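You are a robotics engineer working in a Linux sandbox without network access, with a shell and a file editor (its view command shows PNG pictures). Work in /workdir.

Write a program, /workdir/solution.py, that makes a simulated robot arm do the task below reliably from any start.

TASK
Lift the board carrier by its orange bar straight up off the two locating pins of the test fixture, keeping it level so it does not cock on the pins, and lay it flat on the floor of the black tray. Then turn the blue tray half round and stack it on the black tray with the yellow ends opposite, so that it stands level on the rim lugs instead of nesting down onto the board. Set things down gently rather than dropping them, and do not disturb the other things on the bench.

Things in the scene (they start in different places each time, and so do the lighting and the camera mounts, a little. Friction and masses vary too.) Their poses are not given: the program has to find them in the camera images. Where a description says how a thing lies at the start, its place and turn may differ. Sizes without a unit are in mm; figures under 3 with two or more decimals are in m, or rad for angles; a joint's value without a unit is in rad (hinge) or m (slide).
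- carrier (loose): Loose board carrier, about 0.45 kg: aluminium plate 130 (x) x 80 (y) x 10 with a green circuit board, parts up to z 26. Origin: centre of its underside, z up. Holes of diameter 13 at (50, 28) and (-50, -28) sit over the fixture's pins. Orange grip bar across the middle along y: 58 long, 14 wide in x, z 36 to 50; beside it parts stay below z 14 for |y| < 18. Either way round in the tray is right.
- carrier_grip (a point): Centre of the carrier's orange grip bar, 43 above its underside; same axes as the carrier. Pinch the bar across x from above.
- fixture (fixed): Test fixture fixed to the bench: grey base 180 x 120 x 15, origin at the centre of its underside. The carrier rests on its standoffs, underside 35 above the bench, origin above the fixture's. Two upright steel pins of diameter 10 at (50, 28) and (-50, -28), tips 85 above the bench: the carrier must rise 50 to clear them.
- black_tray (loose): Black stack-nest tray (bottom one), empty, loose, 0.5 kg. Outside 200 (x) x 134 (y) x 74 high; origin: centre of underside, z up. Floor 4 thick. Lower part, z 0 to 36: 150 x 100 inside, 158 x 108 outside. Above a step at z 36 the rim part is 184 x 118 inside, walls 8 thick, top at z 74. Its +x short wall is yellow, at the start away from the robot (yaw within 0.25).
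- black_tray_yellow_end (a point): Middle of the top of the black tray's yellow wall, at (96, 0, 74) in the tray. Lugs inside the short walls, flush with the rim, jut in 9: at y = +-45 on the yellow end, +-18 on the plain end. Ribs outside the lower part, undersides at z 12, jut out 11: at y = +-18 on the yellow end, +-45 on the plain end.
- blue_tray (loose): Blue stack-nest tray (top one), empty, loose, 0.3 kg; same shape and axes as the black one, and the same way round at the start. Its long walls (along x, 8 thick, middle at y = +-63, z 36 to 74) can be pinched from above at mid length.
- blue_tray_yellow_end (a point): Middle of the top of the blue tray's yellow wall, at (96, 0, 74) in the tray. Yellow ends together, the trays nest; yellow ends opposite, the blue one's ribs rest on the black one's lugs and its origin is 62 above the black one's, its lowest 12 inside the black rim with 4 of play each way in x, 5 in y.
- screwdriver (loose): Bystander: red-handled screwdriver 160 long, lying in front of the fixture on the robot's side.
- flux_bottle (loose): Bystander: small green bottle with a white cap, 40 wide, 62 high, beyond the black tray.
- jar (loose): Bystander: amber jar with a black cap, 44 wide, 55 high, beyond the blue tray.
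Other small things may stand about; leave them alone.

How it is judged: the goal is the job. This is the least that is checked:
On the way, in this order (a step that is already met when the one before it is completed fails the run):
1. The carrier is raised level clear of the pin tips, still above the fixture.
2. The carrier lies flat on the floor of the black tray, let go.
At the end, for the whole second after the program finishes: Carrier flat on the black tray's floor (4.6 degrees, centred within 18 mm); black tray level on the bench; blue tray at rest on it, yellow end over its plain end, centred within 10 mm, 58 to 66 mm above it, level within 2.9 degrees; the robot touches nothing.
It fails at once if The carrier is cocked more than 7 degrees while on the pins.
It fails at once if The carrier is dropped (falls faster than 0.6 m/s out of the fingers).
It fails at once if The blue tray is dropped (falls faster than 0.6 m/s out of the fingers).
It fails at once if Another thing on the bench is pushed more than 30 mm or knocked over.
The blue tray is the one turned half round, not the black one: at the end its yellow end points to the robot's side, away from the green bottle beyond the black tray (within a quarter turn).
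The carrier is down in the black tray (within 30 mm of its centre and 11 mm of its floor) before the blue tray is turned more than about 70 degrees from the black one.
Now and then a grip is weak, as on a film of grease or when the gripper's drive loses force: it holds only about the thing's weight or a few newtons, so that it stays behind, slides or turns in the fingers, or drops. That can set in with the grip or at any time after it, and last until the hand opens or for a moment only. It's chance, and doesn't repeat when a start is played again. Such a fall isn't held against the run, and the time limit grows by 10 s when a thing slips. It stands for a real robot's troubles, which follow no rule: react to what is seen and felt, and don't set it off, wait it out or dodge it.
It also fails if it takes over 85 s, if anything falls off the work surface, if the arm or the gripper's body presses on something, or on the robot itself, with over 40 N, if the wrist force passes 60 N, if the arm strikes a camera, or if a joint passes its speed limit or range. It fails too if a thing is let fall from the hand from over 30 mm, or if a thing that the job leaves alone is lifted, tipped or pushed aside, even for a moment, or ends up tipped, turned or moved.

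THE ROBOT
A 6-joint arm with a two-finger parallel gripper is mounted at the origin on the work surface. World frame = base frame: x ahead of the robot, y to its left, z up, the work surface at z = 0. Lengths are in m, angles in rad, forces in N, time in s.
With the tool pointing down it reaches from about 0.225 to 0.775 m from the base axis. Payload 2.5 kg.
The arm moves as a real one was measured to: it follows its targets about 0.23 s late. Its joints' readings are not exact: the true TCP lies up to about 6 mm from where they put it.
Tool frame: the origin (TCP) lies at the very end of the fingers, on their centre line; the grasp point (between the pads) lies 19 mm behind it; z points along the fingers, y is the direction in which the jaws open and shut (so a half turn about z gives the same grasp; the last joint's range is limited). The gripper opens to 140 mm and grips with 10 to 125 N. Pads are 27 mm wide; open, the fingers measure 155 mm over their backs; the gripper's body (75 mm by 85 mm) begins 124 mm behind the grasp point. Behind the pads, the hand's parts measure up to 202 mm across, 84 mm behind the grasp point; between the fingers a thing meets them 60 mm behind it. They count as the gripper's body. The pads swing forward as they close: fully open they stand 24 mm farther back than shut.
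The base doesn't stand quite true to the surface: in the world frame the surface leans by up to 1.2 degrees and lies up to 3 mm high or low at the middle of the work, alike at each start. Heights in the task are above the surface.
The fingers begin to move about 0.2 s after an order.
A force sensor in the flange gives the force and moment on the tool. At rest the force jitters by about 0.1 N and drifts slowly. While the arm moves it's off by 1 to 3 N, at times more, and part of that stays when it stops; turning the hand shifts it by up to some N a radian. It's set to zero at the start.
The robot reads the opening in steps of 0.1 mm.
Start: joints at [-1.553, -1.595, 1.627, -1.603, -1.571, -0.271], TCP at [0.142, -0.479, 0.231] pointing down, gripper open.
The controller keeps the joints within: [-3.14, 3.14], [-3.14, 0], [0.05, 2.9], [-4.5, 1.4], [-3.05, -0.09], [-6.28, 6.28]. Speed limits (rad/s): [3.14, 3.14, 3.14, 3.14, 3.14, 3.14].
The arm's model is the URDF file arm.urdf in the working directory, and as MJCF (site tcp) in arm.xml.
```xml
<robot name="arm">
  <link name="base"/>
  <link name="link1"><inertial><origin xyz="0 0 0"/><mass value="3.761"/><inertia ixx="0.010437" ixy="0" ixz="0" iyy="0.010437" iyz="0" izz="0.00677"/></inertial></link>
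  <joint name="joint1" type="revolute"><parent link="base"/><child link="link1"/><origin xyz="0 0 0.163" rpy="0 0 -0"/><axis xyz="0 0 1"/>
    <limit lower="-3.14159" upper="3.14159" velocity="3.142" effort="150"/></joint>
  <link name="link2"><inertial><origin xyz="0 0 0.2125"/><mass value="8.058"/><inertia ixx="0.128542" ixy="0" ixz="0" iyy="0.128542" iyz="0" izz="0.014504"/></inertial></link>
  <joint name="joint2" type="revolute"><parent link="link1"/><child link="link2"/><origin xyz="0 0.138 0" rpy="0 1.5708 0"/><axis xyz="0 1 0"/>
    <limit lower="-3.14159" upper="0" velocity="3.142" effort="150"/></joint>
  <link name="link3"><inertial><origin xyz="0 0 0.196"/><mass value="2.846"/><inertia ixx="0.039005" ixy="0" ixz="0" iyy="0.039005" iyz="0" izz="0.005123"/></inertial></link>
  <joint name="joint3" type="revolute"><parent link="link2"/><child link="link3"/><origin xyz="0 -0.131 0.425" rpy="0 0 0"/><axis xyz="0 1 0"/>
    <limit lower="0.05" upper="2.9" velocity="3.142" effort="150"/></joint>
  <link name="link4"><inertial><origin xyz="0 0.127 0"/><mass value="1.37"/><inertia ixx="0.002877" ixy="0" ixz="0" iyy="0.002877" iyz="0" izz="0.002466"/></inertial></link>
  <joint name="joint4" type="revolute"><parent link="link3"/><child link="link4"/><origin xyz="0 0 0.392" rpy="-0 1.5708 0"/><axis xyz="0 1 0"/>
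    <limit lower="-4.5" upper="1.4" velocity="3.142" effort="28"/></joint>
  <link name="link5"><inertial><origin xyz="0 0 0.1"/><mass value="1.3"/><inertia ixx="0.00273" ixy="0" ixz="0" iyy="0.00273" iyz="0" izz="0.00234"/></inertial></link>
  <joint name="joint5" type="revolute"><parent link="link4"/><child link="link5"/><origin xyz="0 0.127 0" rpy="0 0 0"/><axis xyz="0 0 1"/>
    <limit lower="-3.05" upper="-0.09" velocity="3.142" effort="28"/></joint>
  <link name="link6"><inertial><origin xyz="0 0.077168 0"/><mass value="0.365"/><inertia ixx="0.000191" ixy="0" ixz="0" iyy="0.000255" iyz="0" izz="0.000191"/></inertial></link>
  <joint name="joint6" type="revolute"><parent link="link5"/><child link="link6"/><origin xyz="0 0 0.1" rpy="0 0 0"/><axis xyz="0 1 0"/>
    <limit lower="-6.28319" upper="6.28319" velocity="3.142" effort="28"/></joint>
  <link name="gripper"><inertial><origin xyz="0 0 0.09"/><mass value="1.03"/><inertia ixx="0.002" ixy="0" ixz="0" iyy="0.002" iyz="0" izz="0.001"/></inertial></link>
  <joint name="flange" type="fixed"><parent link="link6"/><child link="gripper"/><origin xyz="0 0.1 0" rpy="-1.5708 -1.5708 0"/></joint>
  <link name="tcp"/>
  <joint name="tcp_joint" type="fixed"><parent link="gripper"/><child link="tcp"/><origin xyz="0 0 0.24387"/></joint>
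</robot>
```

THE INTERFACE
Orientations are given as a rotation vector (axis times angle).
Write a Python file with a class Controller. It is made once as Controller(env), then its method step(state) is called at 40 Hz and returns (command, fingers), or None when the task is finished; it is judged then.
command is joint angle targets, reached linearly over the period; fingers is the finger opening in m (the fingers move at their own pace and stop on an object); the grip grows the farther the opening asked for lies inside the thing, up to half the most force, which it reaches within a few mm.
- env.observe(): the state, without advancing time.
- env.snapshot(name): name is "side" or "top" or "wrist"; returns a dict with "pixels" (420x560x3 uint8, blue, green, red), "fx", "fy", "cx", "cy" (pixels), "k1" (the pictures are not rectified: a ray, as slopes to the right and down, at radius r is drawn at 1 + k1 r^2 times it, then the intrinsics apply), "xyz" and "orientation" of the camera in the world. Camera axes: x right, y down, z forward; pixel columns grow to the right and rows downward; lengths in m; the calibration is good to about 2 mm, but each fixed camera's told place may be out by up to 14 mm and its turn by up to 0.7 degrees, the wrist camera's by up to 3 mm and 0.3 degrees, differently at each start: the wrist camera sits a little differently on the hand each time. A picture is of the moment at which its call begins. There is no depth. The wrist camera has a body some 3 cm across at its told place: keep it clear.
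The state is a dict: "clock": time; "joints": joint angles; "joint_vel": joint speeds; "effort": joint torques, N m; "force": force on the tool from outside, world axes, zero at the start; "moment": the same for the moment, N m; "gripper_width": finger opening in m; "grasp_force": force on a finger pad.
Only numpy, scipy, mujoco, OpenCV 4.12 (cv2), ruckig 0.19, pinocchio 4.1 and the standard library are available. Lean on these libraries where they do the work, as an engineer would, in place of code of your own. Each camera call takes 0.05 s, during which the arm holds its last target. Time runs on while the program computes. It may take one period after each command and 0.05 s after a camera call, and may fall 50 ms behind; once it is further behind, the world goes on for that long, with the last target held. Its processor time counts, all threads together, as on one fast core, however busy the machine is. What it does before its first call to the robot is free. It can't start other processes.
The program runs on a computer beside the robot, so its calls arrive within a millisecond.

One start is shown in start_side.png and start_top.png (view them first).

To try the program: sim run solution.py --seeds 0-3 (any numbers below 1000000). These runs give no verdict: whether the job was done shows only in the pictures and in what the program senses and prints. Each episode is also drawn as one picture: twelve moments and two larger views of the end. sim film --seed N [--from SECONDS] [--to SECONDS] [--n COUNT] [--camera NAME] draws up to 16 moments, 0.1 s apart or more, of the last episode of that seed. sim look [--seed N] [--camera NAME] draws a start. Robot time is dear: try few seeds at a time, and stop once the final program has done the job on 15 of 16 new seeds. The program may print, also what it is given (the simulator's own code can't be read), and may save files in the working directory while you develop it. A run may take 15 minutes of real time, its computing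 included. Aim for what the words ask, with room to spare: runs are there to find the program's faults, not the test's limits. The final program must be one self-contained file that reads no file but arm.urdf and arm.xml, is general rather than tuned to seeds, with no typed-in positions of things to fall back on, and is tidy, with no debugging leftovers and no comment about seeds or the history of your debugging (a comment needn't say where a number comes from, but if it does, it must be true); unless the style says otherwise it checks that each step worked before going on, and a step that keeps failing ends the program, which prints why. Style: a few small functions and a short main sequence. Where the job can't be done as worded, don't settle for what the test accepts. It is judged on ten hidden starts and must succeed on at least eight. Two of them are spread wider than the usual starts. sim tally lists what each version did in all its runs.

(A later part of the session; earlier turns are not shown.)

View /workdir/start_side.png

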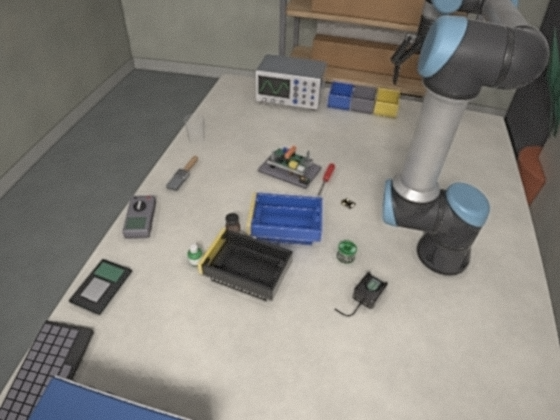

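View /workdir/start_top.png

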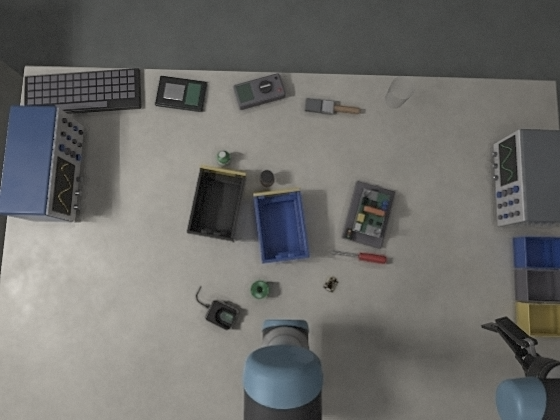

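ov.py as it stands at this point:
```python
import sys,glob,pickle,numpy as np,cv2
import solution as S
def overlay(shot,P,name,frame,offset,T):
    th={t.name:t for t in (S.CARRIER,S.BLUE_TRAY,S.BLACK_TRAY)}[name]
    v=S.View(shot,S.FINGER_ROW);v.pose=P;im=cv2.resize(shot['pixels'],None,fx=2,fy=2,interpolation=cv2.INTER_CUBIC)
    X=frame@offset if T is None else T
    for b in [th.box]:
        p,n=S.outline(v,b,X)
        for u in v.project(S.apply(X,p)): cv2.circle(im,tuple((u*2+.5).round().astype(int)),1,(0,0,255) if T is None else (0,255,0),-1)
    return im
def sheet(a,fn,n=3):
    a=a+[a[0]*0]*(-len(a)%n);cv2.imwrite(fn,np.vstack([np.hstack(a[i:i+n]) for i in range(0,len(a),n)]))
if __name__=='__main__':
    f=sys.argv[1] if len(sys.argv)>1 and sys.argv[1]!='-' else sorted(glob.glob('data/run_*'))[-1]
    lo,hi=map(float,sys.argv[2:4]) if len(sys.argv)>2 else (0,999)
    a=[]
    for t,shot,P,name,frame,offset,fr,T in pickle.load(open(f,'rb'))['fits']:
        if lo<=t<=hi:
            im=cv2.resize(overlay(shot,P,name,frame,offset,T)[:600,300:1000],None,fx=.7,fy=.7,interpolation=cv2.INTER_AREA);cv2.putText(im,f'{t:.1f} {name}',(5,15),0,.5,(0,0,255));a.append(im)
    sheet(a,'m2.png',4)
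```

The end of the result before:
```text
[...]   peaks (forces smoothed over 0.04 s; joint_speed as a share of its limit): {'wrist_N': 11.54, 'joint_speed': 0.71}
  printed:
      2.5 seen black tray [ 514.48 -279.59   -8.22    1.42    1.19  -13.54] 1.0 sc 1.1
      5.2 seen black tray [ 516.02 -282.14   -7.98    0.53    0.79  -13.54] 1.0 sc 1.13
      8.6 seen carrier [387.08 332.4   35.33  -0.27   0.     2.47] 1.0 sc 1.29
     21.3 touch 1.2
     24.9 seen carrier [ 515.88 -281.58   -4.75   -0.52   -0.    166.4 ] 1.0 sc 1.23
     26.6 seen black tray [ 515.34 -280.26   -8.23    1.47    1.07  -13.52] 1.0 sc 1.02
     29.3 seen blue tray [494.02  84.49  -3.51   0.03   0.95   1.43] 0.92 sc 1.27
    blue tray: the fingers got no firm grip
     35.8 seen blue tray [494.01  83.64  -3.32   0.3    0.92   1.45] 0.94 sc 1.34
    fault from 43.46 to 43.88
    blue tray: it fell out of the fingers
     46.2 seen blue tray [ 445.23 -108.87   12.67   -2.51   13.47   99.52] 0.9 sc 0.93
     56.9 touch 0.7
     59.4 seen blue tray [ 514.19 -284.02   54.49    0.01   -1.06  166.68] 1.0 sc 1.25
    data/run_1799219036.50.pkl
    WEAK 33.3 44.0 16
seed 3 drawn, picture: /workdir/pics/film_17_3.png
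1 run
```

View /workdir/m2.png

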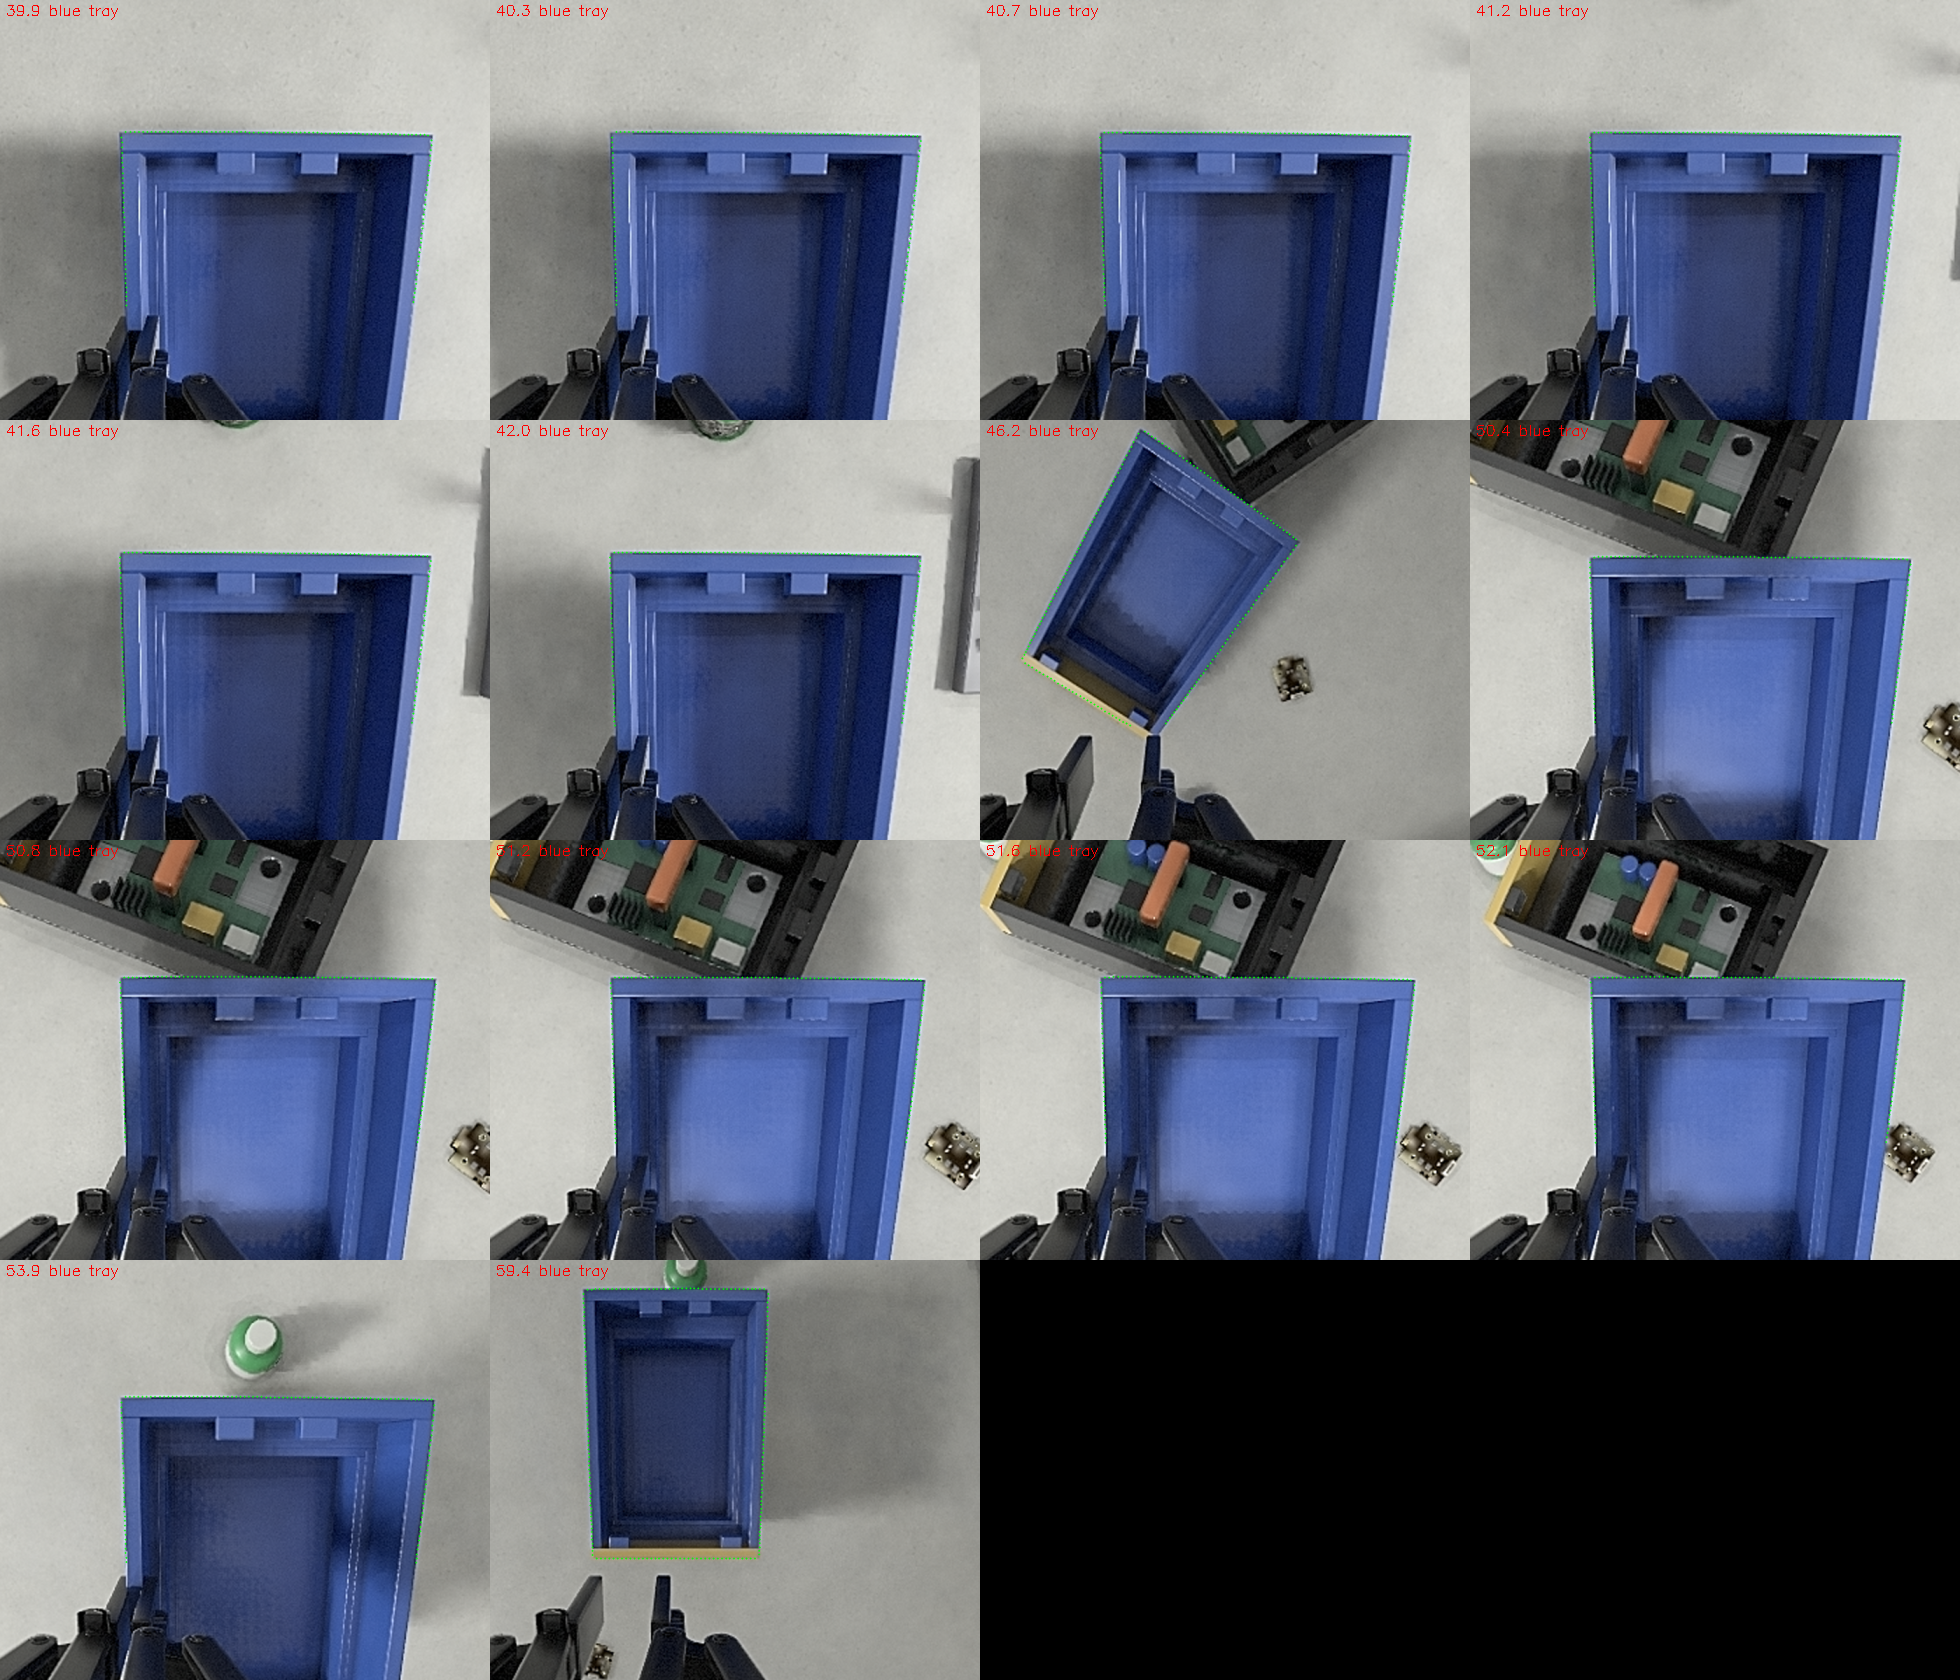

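```bash
cd /workdir; cat > t13.py <<'E'
from ov import *
np.set_printoptions(suppress=True,precision=1,linewidth=200)
for f in sorted(glob.glob('data/run_*'))[int(sys.argv[1]):]:
    D=pickle.load(open(f,'rb'));F=[x for x in D['fits'] if x[6][1]>.005 and x[7] is not None]
    if F[-1][3]!='blue tray': continue
    blk=[x[7] for x in F if x[3]=='black tray'][-1];bl=F[-1][7]
    e=S.coords(S.inv(blk@S.STACKED@S.pose(z=.074))@bl@S.pose(z=.074))*([1e3]*3+[57.3]*3)
    L=D['log'];w=np.array([l[2] for l in L]);i=np.where((w[1:]>0)&(w[:-1]==0))[0][-1];Fo=np.array([l[0]['force'] for l in L]);d=Fo[i-45:i-12]-Fo[i-55:i-48].mean(0)
    print(f[-10:-4],e,'side force before landing',np.linalg.norm(d[:,:2],axis=1).max().round(1))
E
python3 t13.py 0
for s in $(seq 100 159); do sim look --seed $s --camera top >/dev/null; done
cat > t14.py <<'E'
from ov import *
cam=pickle.load(open(sorted(glob.glob('data/p0*'))[0],'rb'))['top'];R=[];ims=[]
for i in list(range(1,5))+list(range(7,87)):
    c=dict(cam,pixels=cv2.imread(f'pics/look_{i}.png'));v=S.View(c);im=c['pixels'].copy();r=[]
    for th in (S.CARRIER,S.BLACK_TRAY,S.BLUE_TRAY):
        T=S.search(v,th,(.5,0,th.height),(.27,.53));r+=[S.SC,*(T[:2,3] if T is not None else (0,0)),S.yaw_of(T) if T is not None else 0]
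        if T is not None:
            h=(.065,.04) if th is S.CARRIER else (.1,.067)
            P=v.project(S.apply(T,np.array([[h[0],h[1],th.top],[-h[0],h[1],th.top],[-h[0],-h[1],th.top],[h[0],-h[1],th.top]])))
            cv2.polylines(im,[P.round().astype(np.int32)],False,(0,0,255))
    R.append(r);ims.append(cv2.resize(im[100:320,100:470],None,fx=.7,fy=.7,interpolation=cv2.INTER_AREA))
R=np.array(R);np.set_printoptions(suppress=True,precision=2);print(R.min(0).reshape(3,4));print(R.max(0).reshape(3,4));sheet(ims,'m2.png',7)
E
OMP_NUM_THREADS=1 python3 t14.py
```

View /workdir/m2.png

```text
890.87 [-1.5  1.1  0.3  0.7 -0.2 -0.1] side force before landing 0.7
193.79 [-1.   1.2  0.  -0.2 -0.2  0.1] side force before landing 0.7
194.47 [-1.   0.4  0.3 -0.2  0.2 -0.2] side force before landing 1.0
195.37 [-1.7  0.5  0.9  0.5  0.   0.1] side force before landing 1.0
392.48 [-0.6 -0.   0.4  1.4  0.   0.2] side force before landing 0.8
392.97 [-1.3  1.  -0.2 -0.1 -0.4  0.1] side force before landing 0.6
392.99 [-0.8  0.6 -0.3 -0.8 -0.   0.3] side force before landing 0.7
474.47 [-1.   1.   0.4  0.4  0.1  0.2] side force before landing 0.7
036.50 [1.4 0.4 0.8 1.5 0.  0.2] side force before landing 0.8
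[[ 0.69  0.36 -0.4  -3.04]
 [ 0.72  0.37 -0.39 -0.42]
 [ 0.75  0.34 -0.38 -0.63]]
[[1.09 0.67 0.42 3.04]
 [1.11 0.6  0.42 0.52]
 [1.1  0.64 0.4  0.52]]
```

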